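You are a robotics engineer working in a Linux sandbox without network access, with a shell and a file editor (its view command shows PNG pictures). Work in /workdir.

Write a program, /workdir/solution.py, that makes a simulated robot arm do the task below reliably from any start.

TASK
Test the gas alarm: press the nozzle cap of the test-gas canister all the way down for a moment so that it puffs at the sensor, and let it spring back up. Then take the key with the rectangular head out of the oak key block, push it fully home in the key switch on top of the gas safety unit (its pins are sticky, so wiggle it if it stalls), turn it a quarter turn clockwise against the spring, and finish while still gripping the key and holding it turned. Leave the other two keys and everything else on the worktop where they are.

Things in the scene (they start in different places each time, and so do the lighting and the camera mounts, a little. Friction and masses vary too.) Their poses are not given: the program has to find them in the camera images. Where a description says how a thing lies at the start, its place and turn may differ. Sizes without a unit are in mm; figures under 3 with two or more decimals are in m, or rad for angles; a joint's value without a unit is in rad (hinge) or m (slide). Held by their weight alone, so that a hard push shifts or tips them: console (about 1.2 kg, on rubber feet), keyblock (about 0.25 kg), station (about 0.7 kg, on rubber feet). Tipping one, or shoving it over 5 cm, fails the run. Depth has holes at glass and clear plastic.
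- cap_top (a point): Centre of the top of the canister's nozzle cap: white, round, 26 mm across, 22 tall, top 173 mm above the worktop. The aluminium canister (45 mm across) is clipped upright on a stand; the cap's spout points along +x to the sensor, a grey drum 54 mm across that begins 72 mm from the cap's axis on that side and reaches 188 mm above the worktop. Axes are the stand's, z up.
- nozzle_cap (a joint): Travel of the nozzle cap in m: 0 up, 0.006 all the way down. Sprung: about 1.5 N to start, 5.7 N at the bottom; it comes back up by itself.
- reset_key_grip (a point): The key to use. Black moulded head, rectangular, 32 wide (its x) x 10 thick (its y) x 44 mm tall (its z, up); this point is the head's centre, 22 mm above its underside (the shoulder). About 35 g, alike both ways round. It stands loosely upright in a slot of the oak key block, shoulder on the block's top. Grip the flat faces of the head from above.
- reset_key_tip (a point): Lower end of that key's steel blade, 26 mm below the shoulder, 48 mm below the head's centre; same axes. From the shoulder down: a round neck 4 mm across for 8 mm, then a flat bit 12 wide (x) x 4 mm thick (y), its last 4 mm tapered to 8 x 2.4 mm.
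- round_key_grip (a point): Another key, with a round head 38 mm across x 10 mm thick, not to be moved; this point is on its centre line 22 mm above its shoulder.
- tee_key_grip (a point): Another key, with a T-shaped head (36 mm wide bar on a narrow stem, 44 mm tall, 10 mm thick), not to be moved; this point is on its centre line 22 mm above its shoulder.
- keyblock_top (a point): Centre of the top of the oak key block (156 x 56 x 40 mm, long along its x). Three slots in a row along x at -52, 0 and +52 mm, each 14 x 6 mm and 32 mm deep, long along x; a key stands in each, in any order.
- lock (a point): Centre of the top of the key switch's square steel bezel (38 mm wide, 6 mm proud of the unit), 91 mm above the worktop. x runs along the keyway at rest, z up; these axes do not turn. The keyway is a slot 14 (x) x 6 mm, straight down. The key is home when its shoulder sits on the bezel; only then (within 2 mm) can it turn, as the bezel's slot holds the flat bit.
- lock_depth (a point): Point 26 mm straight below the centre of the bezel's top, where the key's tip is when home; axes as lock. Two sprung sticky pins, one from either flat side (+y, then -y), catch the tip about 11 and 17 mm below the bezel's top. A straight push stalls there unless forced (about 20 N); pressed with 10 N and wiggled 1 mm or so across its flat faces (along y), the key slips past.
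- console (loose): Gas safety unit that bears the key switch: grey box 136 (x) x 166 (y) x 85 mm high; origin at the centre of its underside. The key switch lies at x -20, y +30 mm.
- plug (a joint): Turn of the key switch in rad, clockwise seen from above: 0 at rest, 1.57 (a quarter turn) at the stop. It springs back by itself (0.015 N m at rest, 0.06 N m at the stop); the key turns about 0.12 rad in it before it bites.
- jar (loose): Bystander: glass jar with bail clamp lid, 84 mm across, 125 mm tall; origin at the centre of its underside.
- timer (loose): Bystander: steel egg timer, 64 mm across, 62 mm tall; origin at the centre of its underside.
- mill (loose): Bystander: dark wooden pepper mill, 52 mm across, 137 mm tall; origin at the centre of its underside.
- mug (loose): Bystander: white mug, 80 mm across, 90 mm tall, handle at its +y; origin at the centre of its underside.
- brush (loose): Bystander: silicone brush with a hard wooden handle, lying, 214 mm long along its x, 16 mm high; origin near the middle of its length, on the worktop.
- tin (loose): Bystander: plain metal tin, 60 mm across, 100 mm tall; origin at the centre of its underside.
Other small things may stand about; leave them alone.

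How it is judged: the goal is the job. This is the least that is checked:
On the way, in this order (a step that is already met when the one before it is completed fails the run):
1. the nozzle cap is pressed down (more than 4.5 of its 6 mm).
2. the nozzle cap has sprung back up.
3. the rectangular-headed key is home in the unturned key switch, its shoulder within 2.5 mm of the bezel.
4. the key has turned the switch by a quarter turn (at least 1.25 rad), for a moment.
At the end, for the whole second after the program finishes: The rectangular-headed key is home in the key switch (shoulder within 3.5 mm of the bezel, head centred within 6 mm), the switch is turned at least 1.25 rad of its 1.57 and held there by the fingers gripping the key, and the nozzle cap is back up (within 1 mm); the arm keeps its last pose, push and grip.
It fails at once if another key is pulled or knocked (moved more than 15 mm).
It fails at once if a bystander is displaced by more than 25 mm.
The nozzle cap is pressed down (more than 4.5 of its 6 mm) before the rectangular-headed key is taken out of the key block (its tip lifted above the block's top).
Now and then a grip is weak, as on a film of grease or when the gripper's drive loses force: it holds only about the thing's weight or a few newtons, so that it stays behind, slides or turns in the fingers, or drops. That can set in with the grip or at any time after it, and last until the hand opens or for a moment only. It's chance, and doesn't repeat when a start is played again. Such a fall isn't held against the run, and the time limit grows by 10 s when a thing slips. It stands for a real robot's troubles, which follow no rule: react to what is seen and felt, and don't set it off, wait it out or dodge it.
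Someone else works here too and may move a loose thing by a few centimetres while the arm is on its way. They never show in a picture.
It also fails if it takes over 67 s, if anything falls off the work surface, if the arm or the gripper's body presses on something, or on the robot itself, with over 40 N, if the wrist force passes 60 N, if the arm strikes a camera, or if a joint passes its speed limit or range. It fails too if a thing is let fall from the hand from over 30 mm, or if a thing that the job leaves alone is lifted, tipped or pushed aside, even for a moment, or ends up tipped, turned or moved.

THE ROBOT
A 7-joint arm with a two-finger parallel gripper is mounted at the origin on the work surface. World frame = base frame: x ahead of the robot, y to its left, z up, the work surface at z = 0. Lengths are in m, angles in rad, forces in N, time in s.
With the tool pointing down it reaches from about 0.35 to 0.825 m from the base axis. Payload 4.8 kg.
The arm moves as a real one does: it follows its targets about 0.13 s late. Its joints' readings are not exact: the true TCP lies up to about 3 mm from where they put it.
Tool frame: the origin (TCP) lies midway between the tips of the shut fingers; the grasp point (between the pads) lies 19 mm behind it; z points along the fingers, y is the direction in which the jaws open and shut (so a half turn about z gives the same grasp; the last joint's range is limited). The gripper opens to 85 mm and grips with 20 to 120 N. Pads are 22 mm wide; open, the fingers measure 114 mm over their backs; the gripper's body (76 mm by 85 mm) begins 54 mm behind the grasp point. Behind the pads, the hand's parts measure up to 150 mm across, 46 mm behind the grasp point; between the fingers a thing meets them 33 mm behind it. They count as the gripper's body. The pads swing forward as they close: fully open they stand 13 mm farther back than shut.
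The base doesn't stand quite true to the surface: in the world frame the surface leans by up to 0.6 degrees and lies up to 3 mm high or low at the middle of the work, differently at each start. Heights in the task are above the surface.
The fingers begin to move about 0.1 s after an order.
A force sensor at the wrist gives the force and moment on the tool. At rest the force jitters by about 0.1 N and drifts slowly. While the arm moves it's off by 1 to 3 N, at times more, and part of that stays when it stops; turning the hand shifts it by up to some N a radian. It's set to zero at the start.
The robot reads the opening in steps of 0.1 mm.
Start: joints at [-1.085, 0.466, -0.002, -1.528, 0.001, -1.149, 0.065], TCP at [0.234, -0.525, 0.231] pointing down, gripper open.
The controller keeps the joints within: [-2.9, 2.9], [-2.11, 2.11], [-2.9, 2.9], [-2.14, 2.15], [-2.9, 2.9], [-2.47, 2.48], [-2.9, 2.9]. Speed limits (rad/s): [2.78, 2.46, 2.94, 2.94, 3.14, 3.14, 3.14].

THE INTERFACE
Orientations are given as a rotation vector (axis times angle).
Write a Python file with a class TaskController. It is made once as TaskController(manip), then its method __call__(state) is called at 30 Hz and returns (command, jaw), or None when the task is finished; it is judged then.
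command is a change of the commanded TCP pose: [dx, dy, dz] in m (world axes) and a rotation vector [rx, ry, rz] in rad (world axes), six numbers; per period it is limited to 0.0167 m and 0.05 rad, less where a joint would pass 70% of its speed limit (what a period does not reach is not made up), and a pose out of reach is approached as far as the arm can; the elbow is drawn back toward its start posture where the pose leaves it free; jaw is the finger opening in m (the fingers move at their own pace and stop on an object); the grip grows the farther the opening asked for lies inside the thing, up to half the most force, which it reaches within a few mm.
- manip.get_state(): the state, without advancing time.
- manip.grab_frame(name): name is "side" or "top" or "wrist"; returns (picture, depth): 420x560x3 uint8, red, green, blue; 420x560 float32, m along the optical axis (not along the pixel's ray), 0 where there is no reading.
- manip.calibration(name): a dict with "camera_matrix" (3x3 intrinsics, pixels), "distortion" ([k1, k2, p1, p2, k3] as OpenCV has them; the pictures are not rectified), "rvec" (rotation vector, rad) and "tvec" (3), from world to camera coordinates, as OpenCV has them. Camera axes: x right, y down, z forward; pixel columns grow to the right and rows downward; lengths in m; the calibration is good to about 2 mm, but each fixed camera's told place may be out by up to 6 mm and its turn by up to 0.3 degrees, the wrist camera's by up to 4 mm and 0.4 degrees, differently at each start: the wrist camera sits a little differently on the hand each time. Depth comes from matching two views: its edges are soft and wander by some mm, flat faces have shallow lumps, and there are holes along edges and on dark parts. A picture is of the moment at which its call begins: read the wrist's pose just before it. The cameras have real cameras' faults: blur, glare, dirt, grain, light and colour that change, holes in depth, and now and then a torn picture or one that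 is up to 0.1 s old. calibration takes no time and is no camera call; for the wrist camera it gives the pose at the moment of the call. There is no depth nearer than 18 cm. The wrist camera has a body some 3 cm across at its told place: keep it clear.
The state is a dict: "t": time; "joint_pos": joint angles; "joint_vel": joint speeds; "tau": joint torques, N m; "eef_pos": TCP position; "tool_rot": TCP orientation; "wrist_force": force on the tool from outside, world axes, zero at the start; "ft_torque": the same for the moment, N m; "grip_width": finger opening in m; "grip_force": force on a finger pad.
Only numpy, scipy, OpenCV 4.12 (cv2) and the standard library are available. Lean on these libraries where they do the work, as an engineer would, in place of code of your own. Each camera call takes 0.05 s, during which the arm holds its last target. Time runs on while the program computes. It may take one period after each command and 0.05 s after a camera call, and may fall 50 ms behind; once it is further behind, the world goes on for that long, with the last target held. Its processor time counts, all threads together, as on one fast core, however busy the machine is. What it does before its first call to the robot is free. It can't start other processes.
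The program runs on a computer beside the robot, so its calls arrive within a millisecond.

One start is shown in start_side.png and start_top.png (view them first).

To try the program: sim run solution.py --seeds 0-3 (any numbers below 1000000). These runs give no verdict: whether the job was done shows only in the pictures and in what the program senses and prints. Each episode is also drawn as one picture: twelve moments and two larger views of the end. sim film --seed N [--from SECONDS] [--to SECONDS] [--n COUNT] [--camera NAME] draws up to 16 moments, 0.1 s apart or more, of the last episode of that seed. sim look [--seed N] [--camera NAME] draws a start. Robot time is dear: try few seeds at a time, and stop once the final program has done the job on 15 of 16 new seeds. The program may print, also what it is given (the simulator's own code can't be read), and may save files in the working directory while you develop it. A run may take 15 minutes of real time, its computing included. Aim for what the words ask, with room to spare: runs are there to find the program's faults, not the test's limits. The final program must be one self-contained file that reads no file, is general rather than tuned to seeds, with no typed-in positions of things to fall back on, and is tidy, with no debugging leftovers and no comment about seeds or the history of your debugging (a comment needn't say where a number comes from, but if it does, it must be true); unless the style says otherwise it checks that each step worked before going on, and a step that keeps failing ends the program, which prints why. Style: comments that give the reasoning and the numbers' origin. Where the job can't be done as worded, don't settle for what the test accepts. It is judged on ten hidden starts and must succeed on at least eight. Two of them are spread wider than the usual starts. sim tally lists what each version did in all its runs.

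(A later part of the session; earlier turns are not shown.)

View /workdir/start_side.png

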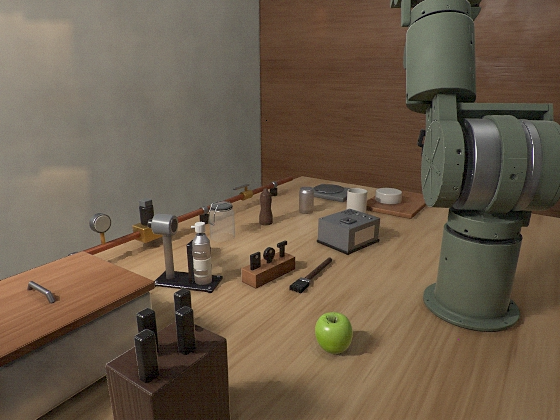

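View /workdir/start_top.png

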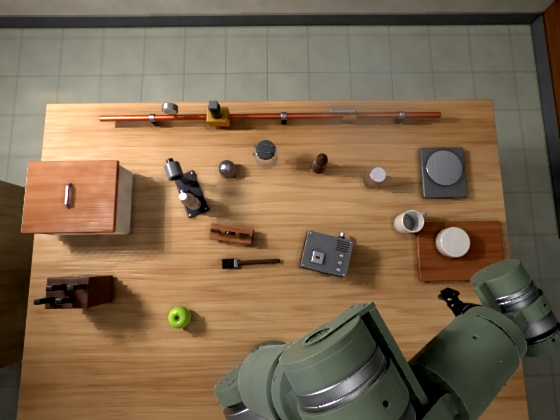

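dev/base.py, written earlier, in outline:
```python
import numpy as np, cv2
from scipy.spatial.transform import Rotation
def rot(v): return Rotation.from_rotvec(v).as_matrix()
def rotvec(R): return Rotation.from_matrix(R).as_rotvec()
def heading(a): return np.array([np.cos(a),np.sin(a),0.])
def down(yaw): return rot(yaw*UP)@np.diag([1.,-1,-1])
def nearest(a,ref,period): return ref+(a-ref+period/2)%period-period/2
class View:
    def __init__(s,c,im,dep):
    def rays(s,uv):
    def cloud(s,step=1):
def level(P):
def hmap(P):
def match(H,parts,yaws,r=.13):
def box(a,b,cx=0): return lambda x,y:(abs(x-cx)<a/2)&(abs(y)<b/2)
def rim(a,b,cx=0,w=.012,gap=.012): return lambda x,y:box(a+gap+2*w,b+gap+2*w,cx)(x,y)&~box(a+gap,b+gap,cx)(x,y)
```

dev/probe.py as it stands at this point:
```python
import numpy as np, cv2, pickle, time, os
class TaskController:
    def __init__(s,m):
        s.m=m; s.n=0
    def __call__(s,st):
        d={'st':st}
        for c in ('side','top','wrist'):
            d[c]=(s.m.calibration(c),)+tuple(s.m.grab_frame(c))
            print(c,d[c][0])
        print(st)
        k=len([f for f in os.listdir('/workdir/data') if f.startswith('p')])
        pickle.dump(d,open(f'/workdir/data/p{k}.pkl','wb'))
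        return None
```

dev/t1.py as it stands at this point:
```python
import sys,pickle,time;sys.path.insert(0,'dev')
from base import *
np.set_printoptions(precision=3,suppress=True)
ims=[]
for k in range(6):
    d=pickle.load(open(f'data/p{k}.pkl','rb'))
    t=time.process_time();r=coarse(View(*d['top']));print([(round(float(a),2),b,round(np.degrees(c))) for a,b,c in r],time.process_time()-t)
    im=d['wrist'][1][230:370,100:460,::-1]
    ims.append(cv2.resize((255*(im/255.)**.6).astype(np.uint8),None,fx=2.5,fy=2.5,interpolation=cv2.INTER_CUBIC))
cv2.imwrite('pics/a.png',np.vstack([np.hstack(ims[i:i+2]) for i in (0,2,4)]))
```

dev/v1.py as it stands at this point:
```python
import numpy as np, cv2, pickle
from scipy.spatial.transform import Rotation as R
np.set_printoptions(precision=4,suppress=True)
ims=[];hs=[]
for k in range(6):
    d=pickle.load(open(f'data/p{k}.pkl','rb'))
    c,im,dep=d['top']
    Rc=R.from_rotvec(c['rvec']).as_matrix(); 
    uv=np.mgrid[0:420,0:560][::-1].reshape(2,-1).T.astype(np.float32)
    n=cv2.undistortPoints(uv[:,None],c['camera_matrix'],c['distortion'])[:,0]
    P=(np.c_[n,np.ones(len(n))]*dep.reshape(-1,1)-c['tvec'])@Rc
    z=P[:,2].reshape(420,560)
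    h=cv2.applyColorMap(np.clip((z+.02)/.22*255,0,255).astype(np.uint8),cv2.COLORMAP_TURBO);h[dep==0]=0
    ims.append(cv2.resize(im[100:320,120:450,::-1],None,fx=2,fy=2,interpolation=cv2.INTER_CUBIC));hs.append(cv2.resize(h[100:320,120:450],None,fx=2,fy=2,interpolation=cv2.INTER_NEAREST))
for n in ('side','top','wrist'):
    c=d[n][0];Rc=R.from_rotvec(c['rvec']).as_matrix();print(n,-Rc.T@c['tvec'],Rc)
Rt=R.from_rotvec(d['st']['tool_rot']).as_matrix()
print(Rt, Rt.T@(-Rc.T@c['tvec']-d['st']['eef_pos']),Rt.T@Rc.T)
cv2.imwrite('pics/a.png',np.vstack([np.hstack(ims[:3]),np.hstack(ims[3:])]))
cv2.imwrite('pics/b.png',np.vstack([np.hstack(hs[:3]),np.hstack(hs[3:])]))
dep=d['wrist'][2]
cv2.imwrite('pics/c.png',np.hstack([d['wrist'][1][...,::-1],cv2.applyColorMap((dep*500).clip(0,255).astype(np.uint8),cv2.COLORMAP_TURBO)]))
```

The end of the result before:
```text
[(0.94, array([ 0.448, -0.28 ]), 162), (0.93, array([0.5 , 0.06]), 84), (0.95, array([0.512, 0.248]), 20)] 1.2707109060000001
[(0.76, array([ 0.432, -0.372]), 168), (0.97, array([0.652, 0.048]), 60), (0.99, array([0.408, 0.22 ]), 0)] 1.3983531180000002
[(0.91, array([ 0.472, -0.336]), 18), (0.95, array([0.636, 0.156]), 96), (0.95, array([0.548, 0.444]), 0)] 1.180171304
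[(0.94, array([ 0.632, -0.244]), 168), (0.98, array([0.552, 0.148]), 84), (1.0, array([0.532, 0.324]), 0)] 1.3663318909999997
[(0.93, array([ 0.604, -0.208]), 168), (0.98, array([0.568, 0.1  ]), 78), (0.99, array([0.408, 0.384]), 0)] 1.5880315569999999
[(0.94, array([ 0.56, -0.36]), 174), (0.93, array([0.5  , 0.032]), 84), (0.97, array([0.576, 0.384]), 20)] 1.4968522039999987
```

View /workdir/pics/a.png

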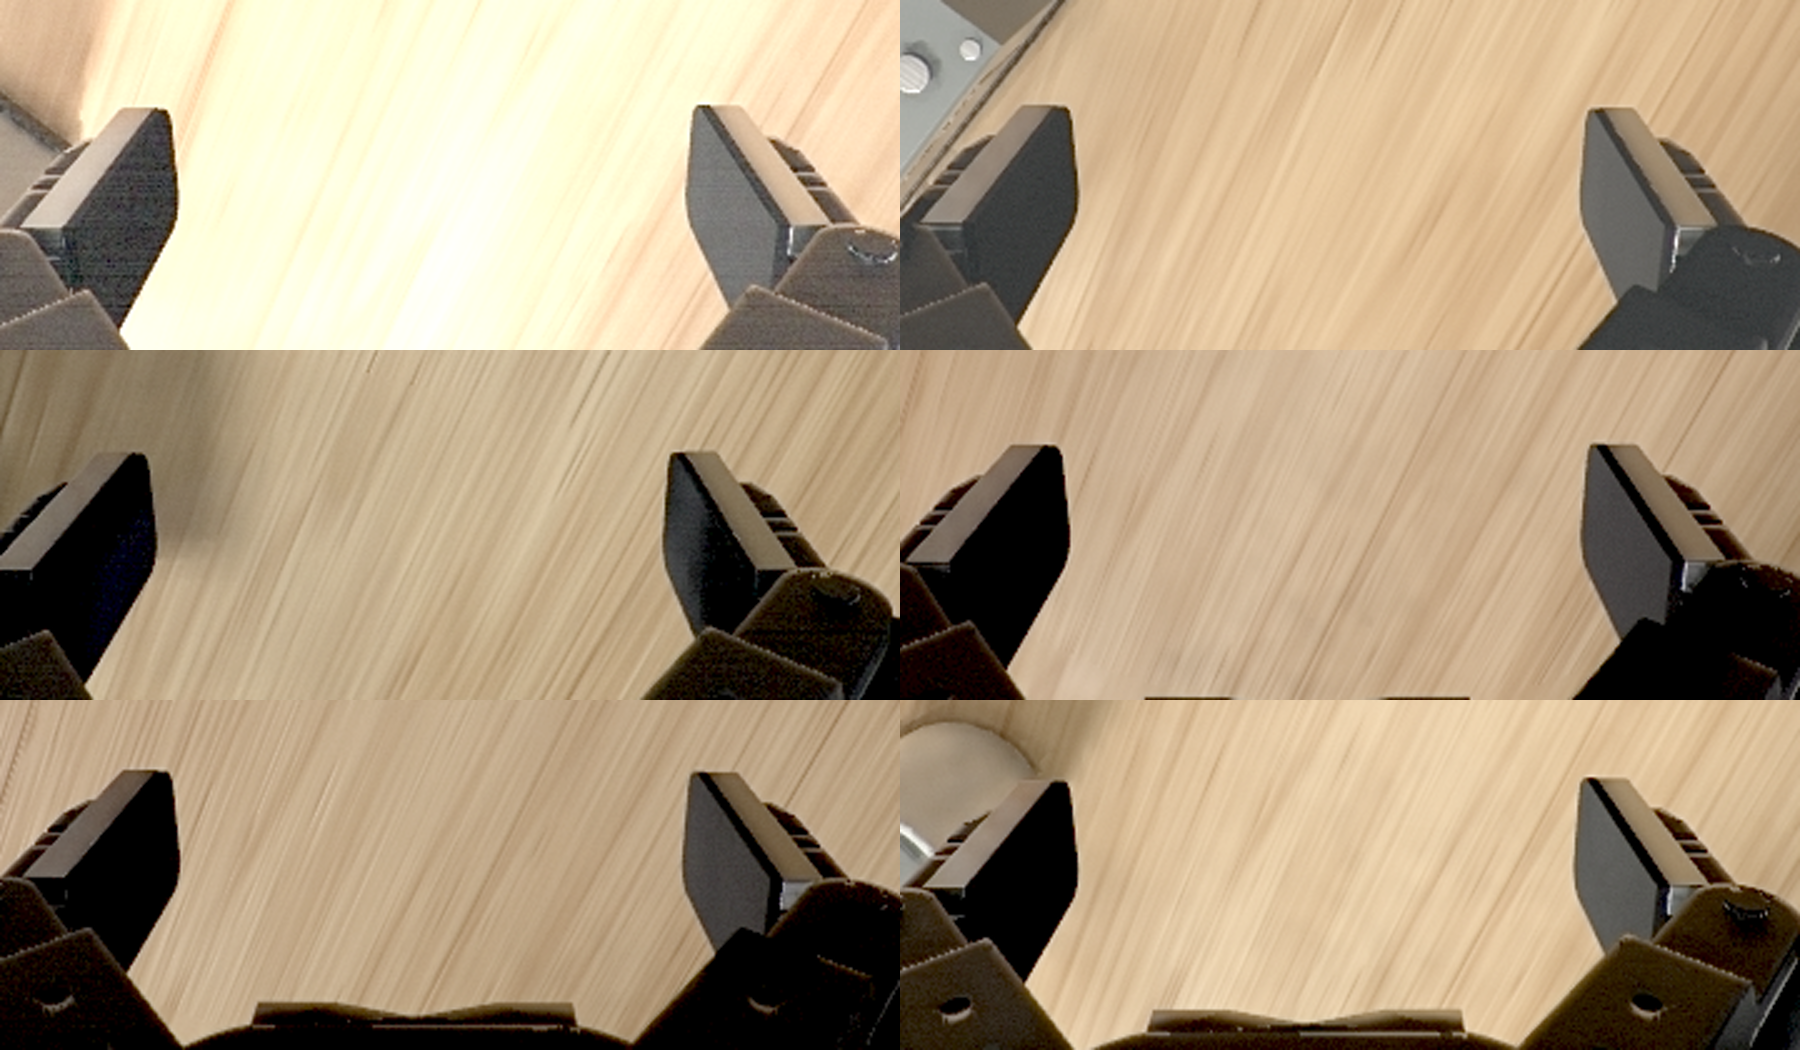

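```bash
cd /workdir; cat > dev/probe2.py <<'E'
exec(open('/workdir/dev/base.py').read())
import pickle,os
class TaskController:
    def __init__(s,m):
        s.m=m;s.g=s.run();s.jaw=.085;s.log=[];s.shots={}
    def __call__(s,st):
        s.st=st;s.log.append((st,getattr(s,'p',None)))
        try: return next(s.g),s.jaw
        except StopIteration:
            k=len([f for f in os.listdir('/workdir/data') if f.startswith('q')])
            pickle.dump((s.shots,s.log),open(f'/workdir/data/q{k}.pkl','wb'));return None
    def step(s,p,R):
        c=np.r_[p-s.p,rotvec(R@s.R.T)];s.p=p;s.R=R;return c
    def move(s,p,R,settle=10):
        p0,R0=s.p,s.R;w=rotvec(R@R0.T)
        n=int(max(np.linalg.norm(p-p0)/.35,np.linalg.norm(w)/1.2,.25)*1.57/DT)
        for i in range(1,n+1):
            u=.5-.5*np.cos(np.pi*i/n);yield s.step(p0+u*(p-p0),rot(u*w)@R0)
        for i in range(settle): yield np.zeros(6)
        print('%.2f'%s.st['t'],np.round((s.st['eef_pos']-p)*1e3,2),np.round(rotvec(rot(s.st['tool_rot'])@R.T),4),s.st['joint_pos'].round(2),s.st['wrist_force'].round(1))
    def shot(s,n,c='wrist'):
        st=s.m.get_state();s.shots[n]=(s.m.calibration(c),)+tuple(s.m.grab_frame(c))+(st,);return View(*s.shots[n][:3])
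    def run(s):
        s.p=s.st['eef_pos'].copy();s.R=rot(s.st['tool_rot'])
        con,blk,cap=coarse(s.shot('top','top'));s.shot('start');s.shots['coarse']=con,blk,cap
        yield np.zeros(6)
        yc=nearest(con[2]+np.pi/2,np.pi/2,np.pi);yb=nearest(blk[2],np.pi/2,np.pi)
        C=np.r_[con[1],0]+rot((yc-np.pi/2)*UP)@[-.02,.03,0];B=np.r_[blk[1],0];A=np.r_[cap[1],0]
        yield from s.move(C-.03*heading(yc-np.pi/2)+.22*UP,down(yc-np.pi/2));s.shot('con0')
        yield from s.move(C-.03*heading(yc)+.22*UP,down(yc));s.shot('con1')
        yield from s.move(C-.03*heading(yc)+.15*UP,down(yc));s.shot('con2')
        yield from s.move(C+.135*UP,down(yc));s.shot('con3')
        yield from s.move(s.p+.08*UP,down(yc),0)
        yield from s.move(B-.03*heading(yb)+.17*UP,down(yb));s.shot('blk0')
        yield from s.move(B-.05*heading(yb)-.07*heading(yb-np.pi/2)+.17*UP,rot(.35*heading(yb)*-1)@down(yb));s.shot('blk1')
        yield from s.move(B-.0*heading(yb)+.125*UP,down(yb));s.shot('blk2')
        yield from s.move(s.p+.13*UP,down(yb),0)
        s.jaw=0
        yield from s.move(A-.03*heading(np.pi/2)+.24*UP,down(np.pi/2));s.shot('cap0')
        yield from s.move(A+.22*UP,down(np.pi/2));s.shot('cap1')
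E
sim run dev/probe2.py --seeds 0-2
cat > dev/v2.py <<'E'
import sys,pickle;sys.path.insert(0,'dev')
from base import *
S,_=pickle.load(open(f'data/q{sys.argv[1]}.pkl','rb'))
ims=[];hs=[]
for n in ['con0','con1','con2','con3','blk0','blk1','blk2','cap0','cap1']:
    v=View(*S[n][:3]);ims.append(v.im[...,::-1]);z=np.zeros((420,560));z[v.dep>0]=v.cloud()[:,2]
    h=cv2.applyColorMap(np.clip((z+.02)/.22*255,0,255).astype(np.uint8),cv2.COLORMAP_TURBO);h[v.dep==0]=0;hs.append(h)
cv2.imwrite('pics/a.png',np.vstack([np.hstack(ims[i:i+3]) for i in (0,3,6)]))
cv2.imwrite('pics/b.png',np.vstack([np.hstack(hs[i:i+3]) for i in (0,3,6)]))
E
python3 dev/v2.py 0
```

View /workdir/pics/a.png

View /workdir/pics/b.png

```text
seed 0: ran (14.07 s, 0.78 s of it while the program computed)
  peaks (forces smoothed over 0.04 s; joint_speed as a share of its limit): {'wrist_N': 3.19, 'joint_speed': 0.68}
  printed:
    2.75 [-3.53 -0.64  0.03] [-0.002   0.0034  0.0007] [-0.55  0.25  0.12 -1.87 -0.04 -1.03 -0.1 ] [-0.7  0.2 -0.6]
    5.17 [ 0.09 -1.59  0.77] [-0.0008 -0.0011 -0.0003] [-0.62  0.31  0.15 -1.78 -0.05 -1.05 -1.7 ] [-1.3 -2.  -0.3]
    5.92 [ 0.56 -0.95 -0.7 ] [0.0027 0.003  0.0005] [-0.57  0.42  0.09 -1.84 -0.05 -0.89 -1.71] [-0.7 -1.8  0.2]
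    6.67 [-2.88  0.72 -1.43] [ 0.0038  0.0052 -0.0022] [-0.48  0.43  0.05 -1.87 -0.03 -0.85 -1.67] [-0.6 -1.6 -0.2]
    7.08 [ -3.28   0.98 -31.31] [ 0.0087  0.014  -0.0019] [-0.47  0.37  0.04 -1.8  -0.02 -0.98 -1.68] [-1.1 -1.3  1. ]
    8.68 [-0.51 -1.51  0.5 ] [ 0.0001  0.0014 -0.0029] [ 0.06  0.36  0.1  -1.86 -0.04 -0.93 -1.29] [-0.9 -2.2 -0.5]
    9.50 [17.16  6.51 -1.01] [0.0081 0.0787 0.008 ] [ 0.56  0.26 -0.39 -2.13  0.04 -0.51 -1.32] [-1.1 -1.3 -0.6]
    10.32 [14.64  2.52 -3.44] [ 0.0143  0.079  -0.0077] [ 0.28  0.59 -0.15 -1.68  0.13 -0.97 -1.39] [-1.1 -2.6  0. ]
    10.93 [ 10.86   5.96 -17.63] [0.0143 0.0791 0.0025] [ 0.28  0.44 -0.13 -1.57  0.09 -1.21 -1.35] [-0.3 -3.1  1. ]
    11.97 [13.71  3.56 -3.66] [ 0.0008  0.0839 -0.0006] [ 0.44  0.52  0.   -1.43  0.04 -1.27 -1.14] [-0.6 -2.  -0.3]
    12.72 [13.48  3.96 -4.71] [-0.0002  0.0857  0.0003] [ 0.47  0.55  0.03 -1.42  0.03 -1.24 -1.09] [-0.9 -1.9 -0.3]
seed 1: ran (15.77 s, 0.66 s of it while the program computed)
  peaks (forces smoothed over 0.04 s; joint_speed as a share of its limit): {'wrist_N': 3.51, 'joint_speed': 0.67}
  printed:
    3.02 [-4.12 -0.42  0.15] [-0.0025  0.0056  0.0028] [-0.74  0.33  0.19 -1.76 -0.07 -1.07 -0.84] [0.  0.5 0. ]
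    5.44 [-0.14 -2.22  1.  ] [-0.0033  0.0011  0.0016] [-0.77  0.4   0.25 -1.65 -0.11 -1.11 -2.38] [-0.7  0.9  0.1]
    6.19 [-0.19 -1.03 -1.25] [0.0025 0.005  0.0012] [-0.71  0.5   0.17 -1.7  -0.1  -0.96 -2.39] [-0.8  1.6  0. ]
    6.94 [-2.54  1.21  1.3 ] [ 0.0018  0.0023 -0.0012] [-0.64  0.48  0.11 -1.78 -0.07 -0.89 -2.38] [-0.8  1.4  0.1]
    7.36 [ -1.94   1.   -31.48] [ 0.0102  0.012  -0.0012] [-0.63  0.43  0.1  -1.71 -0.05 -1.02 -2.39] [-3.2  1.3  1.1]
    9.86 [-0.21  0.28  0.53] [0.0016 0.0006 0.001 ] [ 0.16  0.64  0.15 -1.4  -0.1  -1.12 -1.35] [-0.5  1.1  0.1]
    10.68 [2.1 0.9 3.1] [0.0011 0.0014 0.0018] [ 0.33  0.36 -0.07 -1.95 -0.06 -0.49 -1.36] [-1.3  0.8 -0.1]
    11.49 [-1.13  1.1  -8.29] [0.0017 0.0122 0.0001] [ 0.24  0.72  0.1  -1.4  -0.07 -1.04 -1.33] [-0.5  0.8 -0.9]
    12.11 [ -1.07  -2.49 -14.74] [-0.0043  0.0004 -0.0023] [ 0.23  0.59  0.11 -1.29 -0.07 -1.27 -1.33] [ 0.2  2.1 -0.2]
    13.68 [ 0.12 -0.79 -1.14] [ 0.0009  0.0061 -0.0006] [ 0.62  0.66  0.16 -1.16 -0.1  -1.33 -0.81] [-0.4  1.1 -0. ]
    14.43 [-1.12 -0.08 -5.11] [-0.004   0.0101  0.0018] [ 0.65  0.72  0.17 -1.12 -0.11 -1.32 -0.77] [-0.4  1.2 -0.4]
seed 2: ran (15.09 s, 1.04 s of it while the program computed)
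  peaks (forces smoothed over 0.04 s; joint_speed as a share of its limit): {'wrist_N': 3.25, 'joint_speed': 0.61}; upsets: ['console was moved 19 mm at 5.5 s']
  printed:
    2.64 [-3.08 -0.35  0.62] [-0.0023  0.0029  0.0013] [-0.73  0.32  0.13 -1.77 -0.05 -1.06 -0.26] [-0.1 -0.3 -0.2]
    5.06 [-0.42 -2.15  0.88] [-0.0023  0.0001  0.0004] [-0.82  0.38  0.21 -1.68 -0.09 -1.09 -1.84] [-0.4  0.3 -0.2]
    5.81 [ 0.15 -0.96 -1.03] [0.0031 0.0032 0.0008] [-0.76  0.48  0.14 -1.73 -0.08 -0.94 -1.85] [-0.2  0.3 -0.5]
    6.56 [-2.49  1.18 -0.61] [ 0.0037  0.0036 -0.0025] [-0.68  0.49  0.1  -1.77 -0.06 -0.89 -1.81] [ 0.2 -0.  -0.3]
    6.97 [ -2.51   1.41 -31.99] [ 0.0114  0.0119 -0.0016] [-0.67  0.43  0.09 -1.71 -0.04 -1.02 -1.83] [-1.2 -0.6 -0.4]
    9.18 [-0.43  0.9  -0.47] [0.0029 0.0012 0.0011] [ 0.01  0.61  0.13 -1.44 -0.08 -1.09 -0.9 ] [-0.2  0.4 -0.4]
    9.99 [1.65 3.97 2.51] [ 0.0034 -0.0017  0.0062] [ 0.46  0.43 -0.2  -1.92 -0.3  -0.57 -0.53] [-0.7  0.9  0.6]
    10.81 [-0.86 -6.13 -6.69] [-0.0031  0.0066 -0.0064] [ 0.06  0.71  0.1  -1.42 -0.08 -1.03 -0.86] [-0.4  0.1 -0.2]
    11.43 [ -1.74   2.17 -14.1 ] [-0.002  -0.0035  0.0054] [ 0.06  0.58  0.12 -1.3  -0.07 -1.26 -0.87] [1.1 1.6 2.1]
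    12.99 [-0.51 -2.15  0.55] [ 0.0003  0.0016 -0.0026] [ 0.44  0.19  0.07 -1.89 -0.01 -1.06 -1.05] [-0.2  0.   0.2]
    13.74 [-0.75 -0.84 -2.4 ] [-0.0024  0.0058  0.0002] [ 0.53  0.25  0.05 -1.88 -0.01 -1.02 -0.99] [-0.5 -0.4 -0.6]
seed 0 drawn, picture: /workdir/pics/film_9_0.png
seed 1 drawn, picture: /workdir/pics/film_9_1.png
seed 2 drawn, picture: /workdir/pics/film_9_2.png
3 run
```

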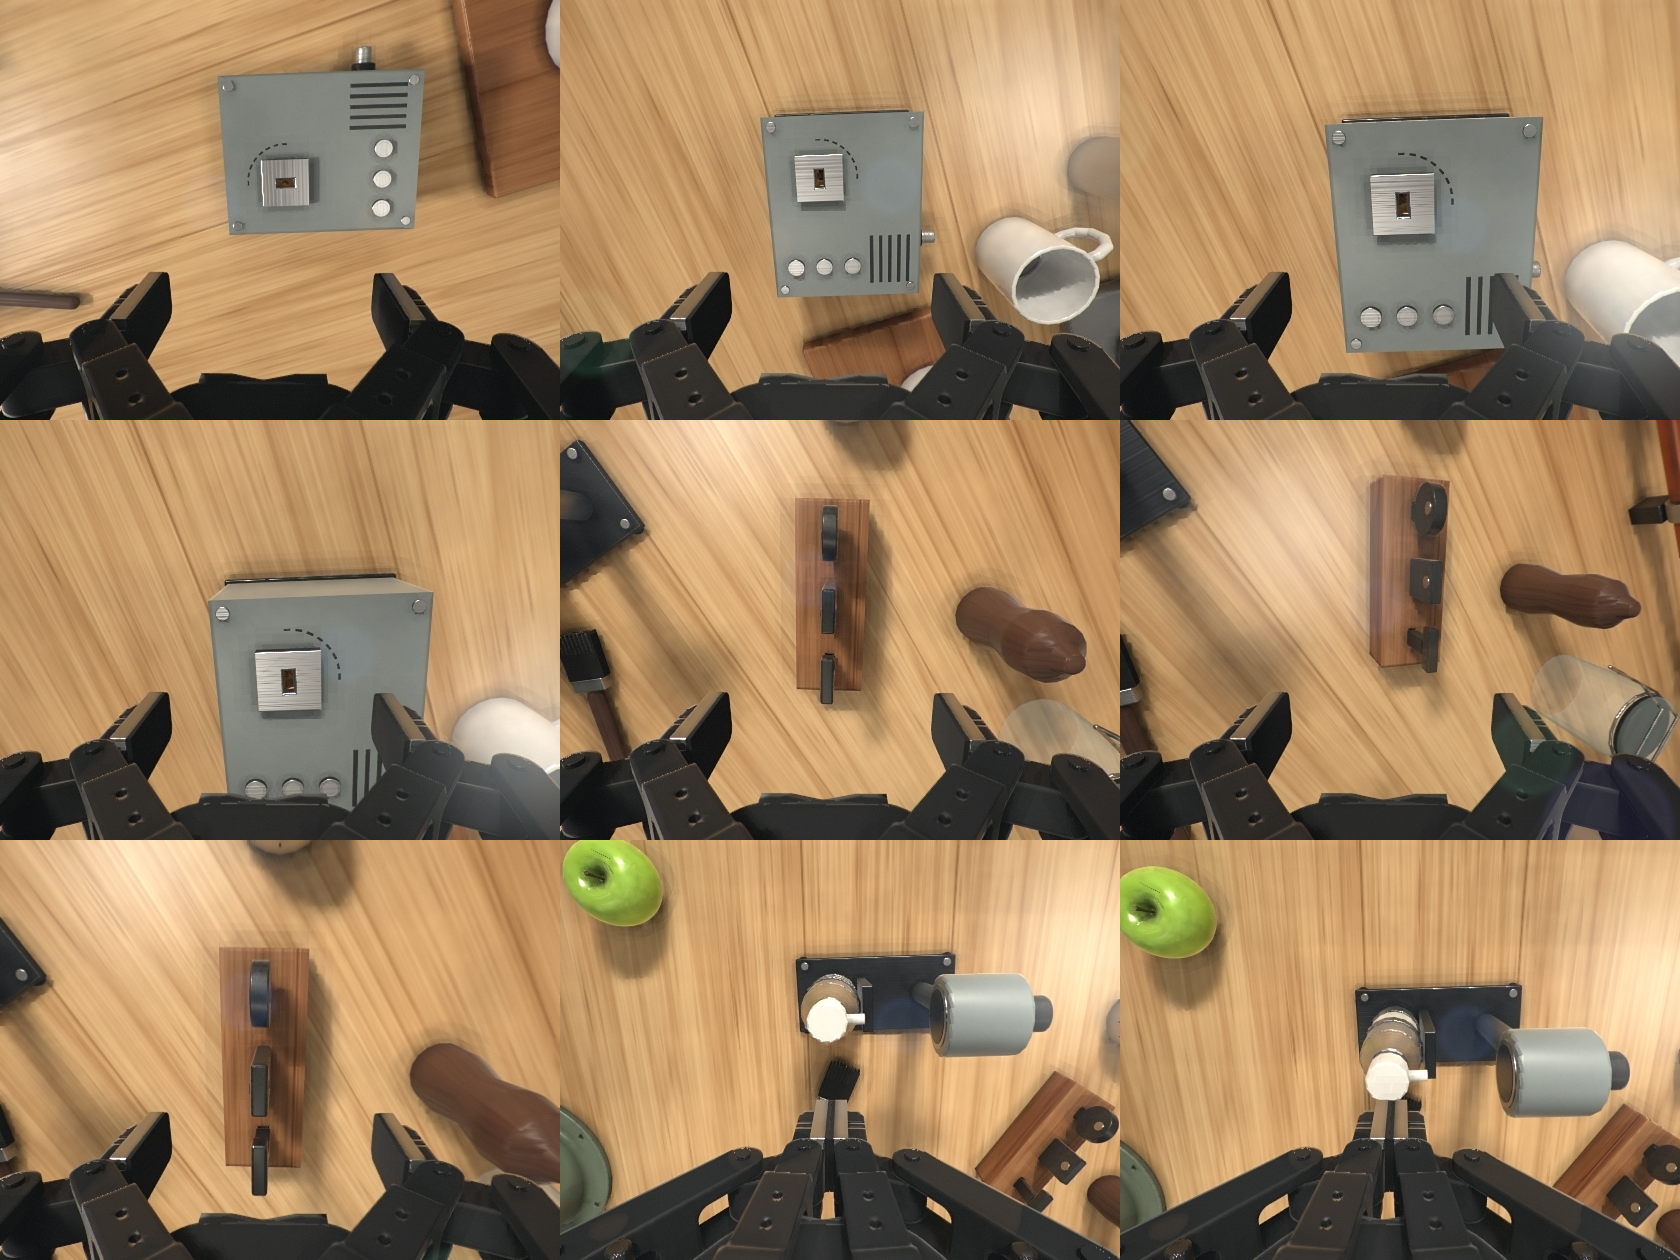

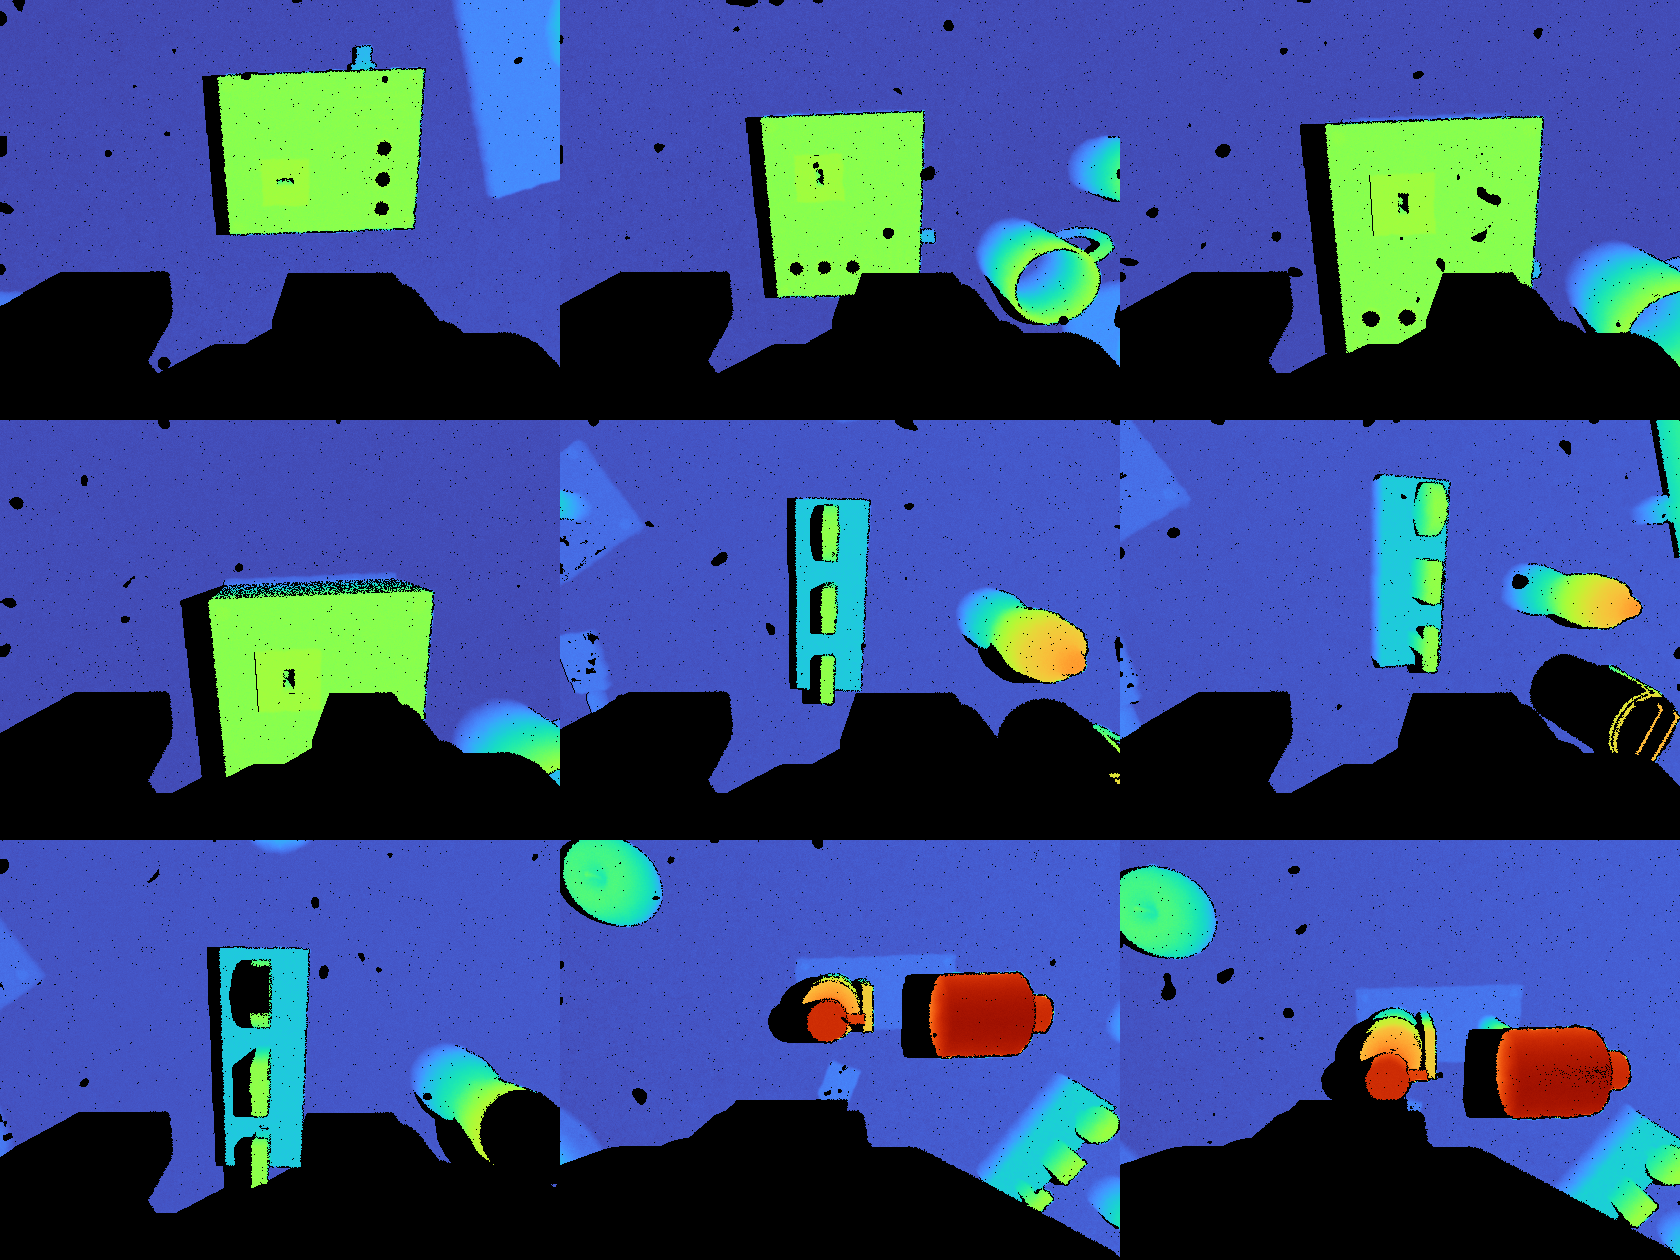

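```bash
cd /workdir; cat > dev/t2.py <<'E'
import sys,pickle;sys.path.insert(0,'dev')
from base import *
np.set_printoptions(precision=2,suppress=True,linewidth=150)
S,L=pickle.load(open(f'data/q1.pkl','rb'))
for st,p in L:
    if p is not None and (5.4<st['t']<7 or 13.6<st['t']): print('%.2f'%st['t'],p*1e3,(st['eef_pos']-p)*1e3,st['wrist_force'],'%.4f %.1f'%(st['grip_width'],st['grip_force']))
for k in range(3):
  S,L=pickle.load(open(f'data/q{k}.pkl','rb'))
  for n in ['start','con0','con1','con2','con3','blk0','blk1','blk2','cap0','cap1']:
    v=View(*S[n][:3]);P=v.cloud(2);c=level(P);m=abs(P[:,2]-P[:,:2]@c[:2]-c[2]);h=P[:,2]-P[:,:2]@c[:2]-c[2]
    z={'con':.085,'blk':.04,'cap':.173,'sta':0}[n[:3]]
    print(k,n,np.degrees(c[:2]),'z0 %.1f sd %.2f obj %.1f'%(1e3*(v.p[:2]@c[:2]+c[2]),1e3*h[m<.006].std(),1e3*np.median(h[abs(h-z)<.004])))
S,L=pickle.load(open(f'data/q0.pkl','rb'))
ims=[]
for k in range(3):
  S,L=pickle.load(open(f'data/q{k}.pkl','rb'))
  ims.append(np.hstack([cv2.resize(S[n][1][y:y+150,x:x+150,::-1],None,fx=3,fy=3,interpolation=cv2.INTER_CUBIC) for n,x,y in (('con2',200,130),('con3',200,170),('blk0',200,120),('blk1',220,110))]))
cv2.imwrite('pics/a.png',np.vstack(ims))
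E
python3 dev/t2.py
```

View /workdir/pics/a.png

```text
5.42 [ 428.98 -273.82  180.02] [ 4.44 -3.88 36.12] [-1.09 -0.87  0.42] 0.0850 0.0
5.45 [ 428.98 -273.82  170.46] [ 6.89 -5.13 41.31] [-0.84 -2.07  2.25] 0.0850 0.0
5.48 [ 428.98 -273.82  162.08] [ 8.26 -5.76 43.3 ] [-0.99 -3.04  1.88] 0.0850 0.0
5.52 [ 428.98 -273.82  155.56] [ 8.56 -5.78 41.7 ] [-1.65 -3.    2.67] 0.0850 0.0
5.55 [ 428.98 -273.82  151.42] [ 7.96 -5.26 36.61] [-0.74 -1.18  2.1 ] 0.0850 0.0
5.58 [ 428.98 -273.82  150.  ] [ 6.64 -4.36 28.46] [-1.6  -1.68  0.62] 0.0850 0.0
5.62 [ 428.98 -273.82  150.  ] [ 4.83 -3.23 19.4 ] [-1.55 -0.79 -0.86] 0.0850 0.0
5.65 [ 428.98 -273.82  150.  ] [ 2.87 -2.09 11.6 ] [-2.04 -1.37 -0.73] 0.0850 0.0
5.68 [ 428.98 -273.82  150.  ] [ 1.23 -1.22  5.48] [-0.66 -0.47 -0.53] 0.0850 0.0
5.72 [ 428.98 -273.82  150.  ] [ 0.17 -0.74  1.17] [-0.97 -2.55 -0.72] 0.0850 0.0
5.75 [ 428.98 -273.82  150.  ] [-0.31 -0.65 -1.4 ] [-1.1  -1.85 -1.  ] 0.0850 0.0
5.78 [ 428.98 -273.82  150.  ] [-0.32 -0.88 -2.47] [-1.   -2.19 -0.74] 0.0850 0.0
5.82 [ 428.98 -273.82  150.  ] [-0.08 -1.03 -2.48] [-1.05 -1.76 -0.12] 0.0850 0.0
5.85 [ 428.98 -273.82  150.  ] [ 0.16 -0.99 -2.13] [-1.07 -1.56 -0.69] 0.0850 0.0
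5.88 [ 428.98 -273.82  150.  ] [ 0.39 -0.93 -1.5 ] [-0.88 -1.9   0.28] 0.0850 0.0
5.92 [ 428.98 -273.82  150.  ] [ 0.56 -0.95 -0.7 ] [-0.7  -1.83  0.24] 0.0850 0.0
6.00 [ 429.17 -273.24  149.7 ] [ 0.62 -1.73  1.62] [-0.61 -1.17  0.4 ] 0.0850 0.0
6.03 [ 429.71 -271.56  148.81] [ 0.19 -3.46  3.12] [-1.1  -1.52  0.13] 0.0850 0.0
6.07 [ 430.58 -268.9   147.41] [-0.38 -6.04  4.92] [-1.37 -1.39  0.27] 0.0850 0.0
6.10 [ 431.69 -265.48  145.62] [-0.84 -9.12  6.87] [-1.07 -1.63  0.43] 0.0850 0.0
6.13 [ 432.95 -261.58  143.57] [ -1.18 -12.17   8.75] [-1.73 -2.37  0.07] 0.0850 0.0
6.17 [ 434.27 -257.52  141.43] [ -1.4  -14.64  10.43] [-1.62 -2.67  0.72] 0.0850 0.0
6.20 [ 435.54 -253.63  139.38] [ -1.52 -16.11  11.67] [-1.29 -2.47  0.82] 0.0850 0.0
6.23 [ 436.65 -250.21  137.59] [ -1.51 -16.28  12.21] [-1.98 -2.68  0.49] 0.0850 0.0
6.27 [ 437.51 -247.55  136.19] [ -1.35 -15.05  11.92] [-2.24 -2.52  0.32] 0.0850 0.0
6.30 [ 438.06 -245.87  135.3 ] [ -1.02 -12.5   10.78] [-2.02 -2.76  0.27] 0.0850 0.0
6.33 [ 438.25 -245.29  135.  ] [-0.53 -8.87  8.87] [-1.94 -1.96  0.97] 0.0850 0.0
6.37 [ 438.25 -245.29  135.  ] [-0.07 -5.07  6.67] [-1.38 -1.42 -0.45] 0.0850 0.0
6.40 [ 438.25 -245.29  135.  ] [ 0.16 -2.02  4.68] [-1.15 -0.69 -0.93] 0.0850 0.0
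6.43 [ 438.25 -245.29  135.  ] [0.24 0.06 3.03] [-1.5  -0.82 -0.79] 0.0850 0.0
6.47 [ 438.25 -245.29  135.  ] [0.27 1.19 1.78] [-1.37 -1.24 -0.22] 0.0850 0.0
6.50 [ 438.25 -245.29  135.  ] [0.02 1.64 0.77] [-1.54 -1.35 -0.51] 0.0850 0.0
6.53 [ 438.25 -245.29  135.  ] [-0.51  1.69 -0.05] [-1.48 -1.88 -0.1 ] 0.0850 0.0
6.57 [ 438.25 -245.29  135.  ] [-1.16  1.5  -0.67] [-1.59 -2.02 -0.43] 0.0850 0.0
6.60 [ 438.25 -245.29  135.  ] [-1.82  1.21 -1.09] [-1.29 -1.83 -0.25] 0.0850 0.0
6.63 [ 438.25 -245.29  135.  ] [-2.41  0.94 -1.33] [-1.22 -1.57 -0.13] 0.0850 0.0
6.67 [ 438.25 -245.29  135.  ] [-2.88  0.72 -1.43] [-0.64 -1.64 -0.18] 0.0850 0.0
6.75 [ 438.25 -245.29  136.62] [-3.61  0.55 -2.98] [-1.06 -1.51  0.02] 0.0850 0.0
6.78 [ 438.25 -245.29  141.35] [-3.75  0.6  -7.67] [-1.26 -1.55 -0.17] 0.0850 0.0
6.82 [ 438.25 -245.29  148.81] [ -3.58   0.61 -14.98] [-1.46 -1.47 -0.56] 0.0850 0.0
6.85 [ 438.25 -245.29  158.38] [ -3.15   0.6  -23.91] [ 0.45 -2.06 -0.67] 0.0850 0.0
6.88 [ 438.25 -245.29  169.31] [ -4.01   1.19 -32.96] [-0.16 -1.66 -0.39] 0.0850 0.0
6.92 [ 438.25 -245.29  180.69] [ -5.31   1.95 -40.74] [-2.54 -1.2  -1.04] 0.0850 0.0
6.95 [ 438.25 -245.29  191.62] [ -6.15   2.43 -46.09] [-1.73 -1.35 -1.28] 0.0850 0.0
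6.98 [ 438.25 -245.29  201.19] [ -6.37   2.55 -48.1 ] [-0.96 -1.33 -1.04] 0.0850 0.0
0 start [-0.43  0.16] z0 -3.5 sd 0.92 obj -0.1
0 con0 [-0.24 -0.12] z0 -1.9 sd 0.89 obj 85.1
0 con1 [-0.03  0.03] z0 -1.9 sd 0.89 obj 85.1
0 con2 [-0.01  0.06] z0 -2.0 sd 0.80 obj 85.1
0 con3 [0.01 0.07] z0 -1.8 sd 0.79 obj 85.1
0 blk0 [ 0.22 -0.06] z0 1.1 sd 0.87 obj 39.8
0 blk1 [ 0.21 -0.08] z0 1.2 sd 0.87 obj 39.8
0 blk2 [ 0.25 -0.09] z0 1.1 sd 0.80 obj 39.8
0 cap0 [ 0.42 -0.  ] z0 1.9 sd 0.97 obj 172.9
0 cap1 [ 0.44 -0.  ] z0 2.1 sd 0.92 obj 172.8
1 start [-0.16  0.35] z0 0.8 sd 0.89 obj -0.0
1 con0 [-0.23  0.29] z0 2.4 sd 0.89 obj 85.5
1 con1 [-0.59  0.01] z0 2.3 sd 0.87 obj 85.5
1 con2 [-0.57  0.05] z0 2.5 sd 0.77 obj 85.5
1 con3 [-0.55  0.07] z0 2.7 sd 0.76 obj 85.5
1 blk0 [-0.36 -0.09] z0 4.2 sd 0.80 obj 40.1
1 blk1 [-0.41 -0.18] z0 4.4 sd 0.82 obj 40.1
1 blk2 [-0.39 -0.05] z0 4.4 sd 0.77 obj 40.1
1 cap0 [-0.14 -0.1 ] z0 5.8 sd 0.89 obj 173.3
1 cap1 [-0.19 -0.12] z0 5.2 sd 0.87 obj 172.7
2 start [-0.78 -0.09] z0 3.7 sd 0.93 obj -0.1
2 con0 [-0.9  -0.62] z0 1.7 sd 1.23 obj 84.7
2 con1 [-0.81 -0.49] z0 1.4 sd 0.88 obj 85.5
2 con2 [-0.79 -0.44] z0 1.6 sd 0.77 obj 85.5
2 con3 [-0.78 -0.43] z0 1.7 sd 0.76 obj 85.5
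2 blk0 [-0.49 -0.57] z0 -0.7 sd 0.79 obj 40.1
2 blk1 [-0.53 -0.66] z0 -1.0 sd 0.84 obj 40.0
2 blk2 [-0.49 -0.54] z0 -0.5 sd 0.73 obj 40.0
2 cap0 [-0.29 -0.49] z0 -0.1 sd 0.91 obj 173.5
2 cap1 [-0.28 -0.48] z0 -0.0 sd 0.90 obj 173.1
```

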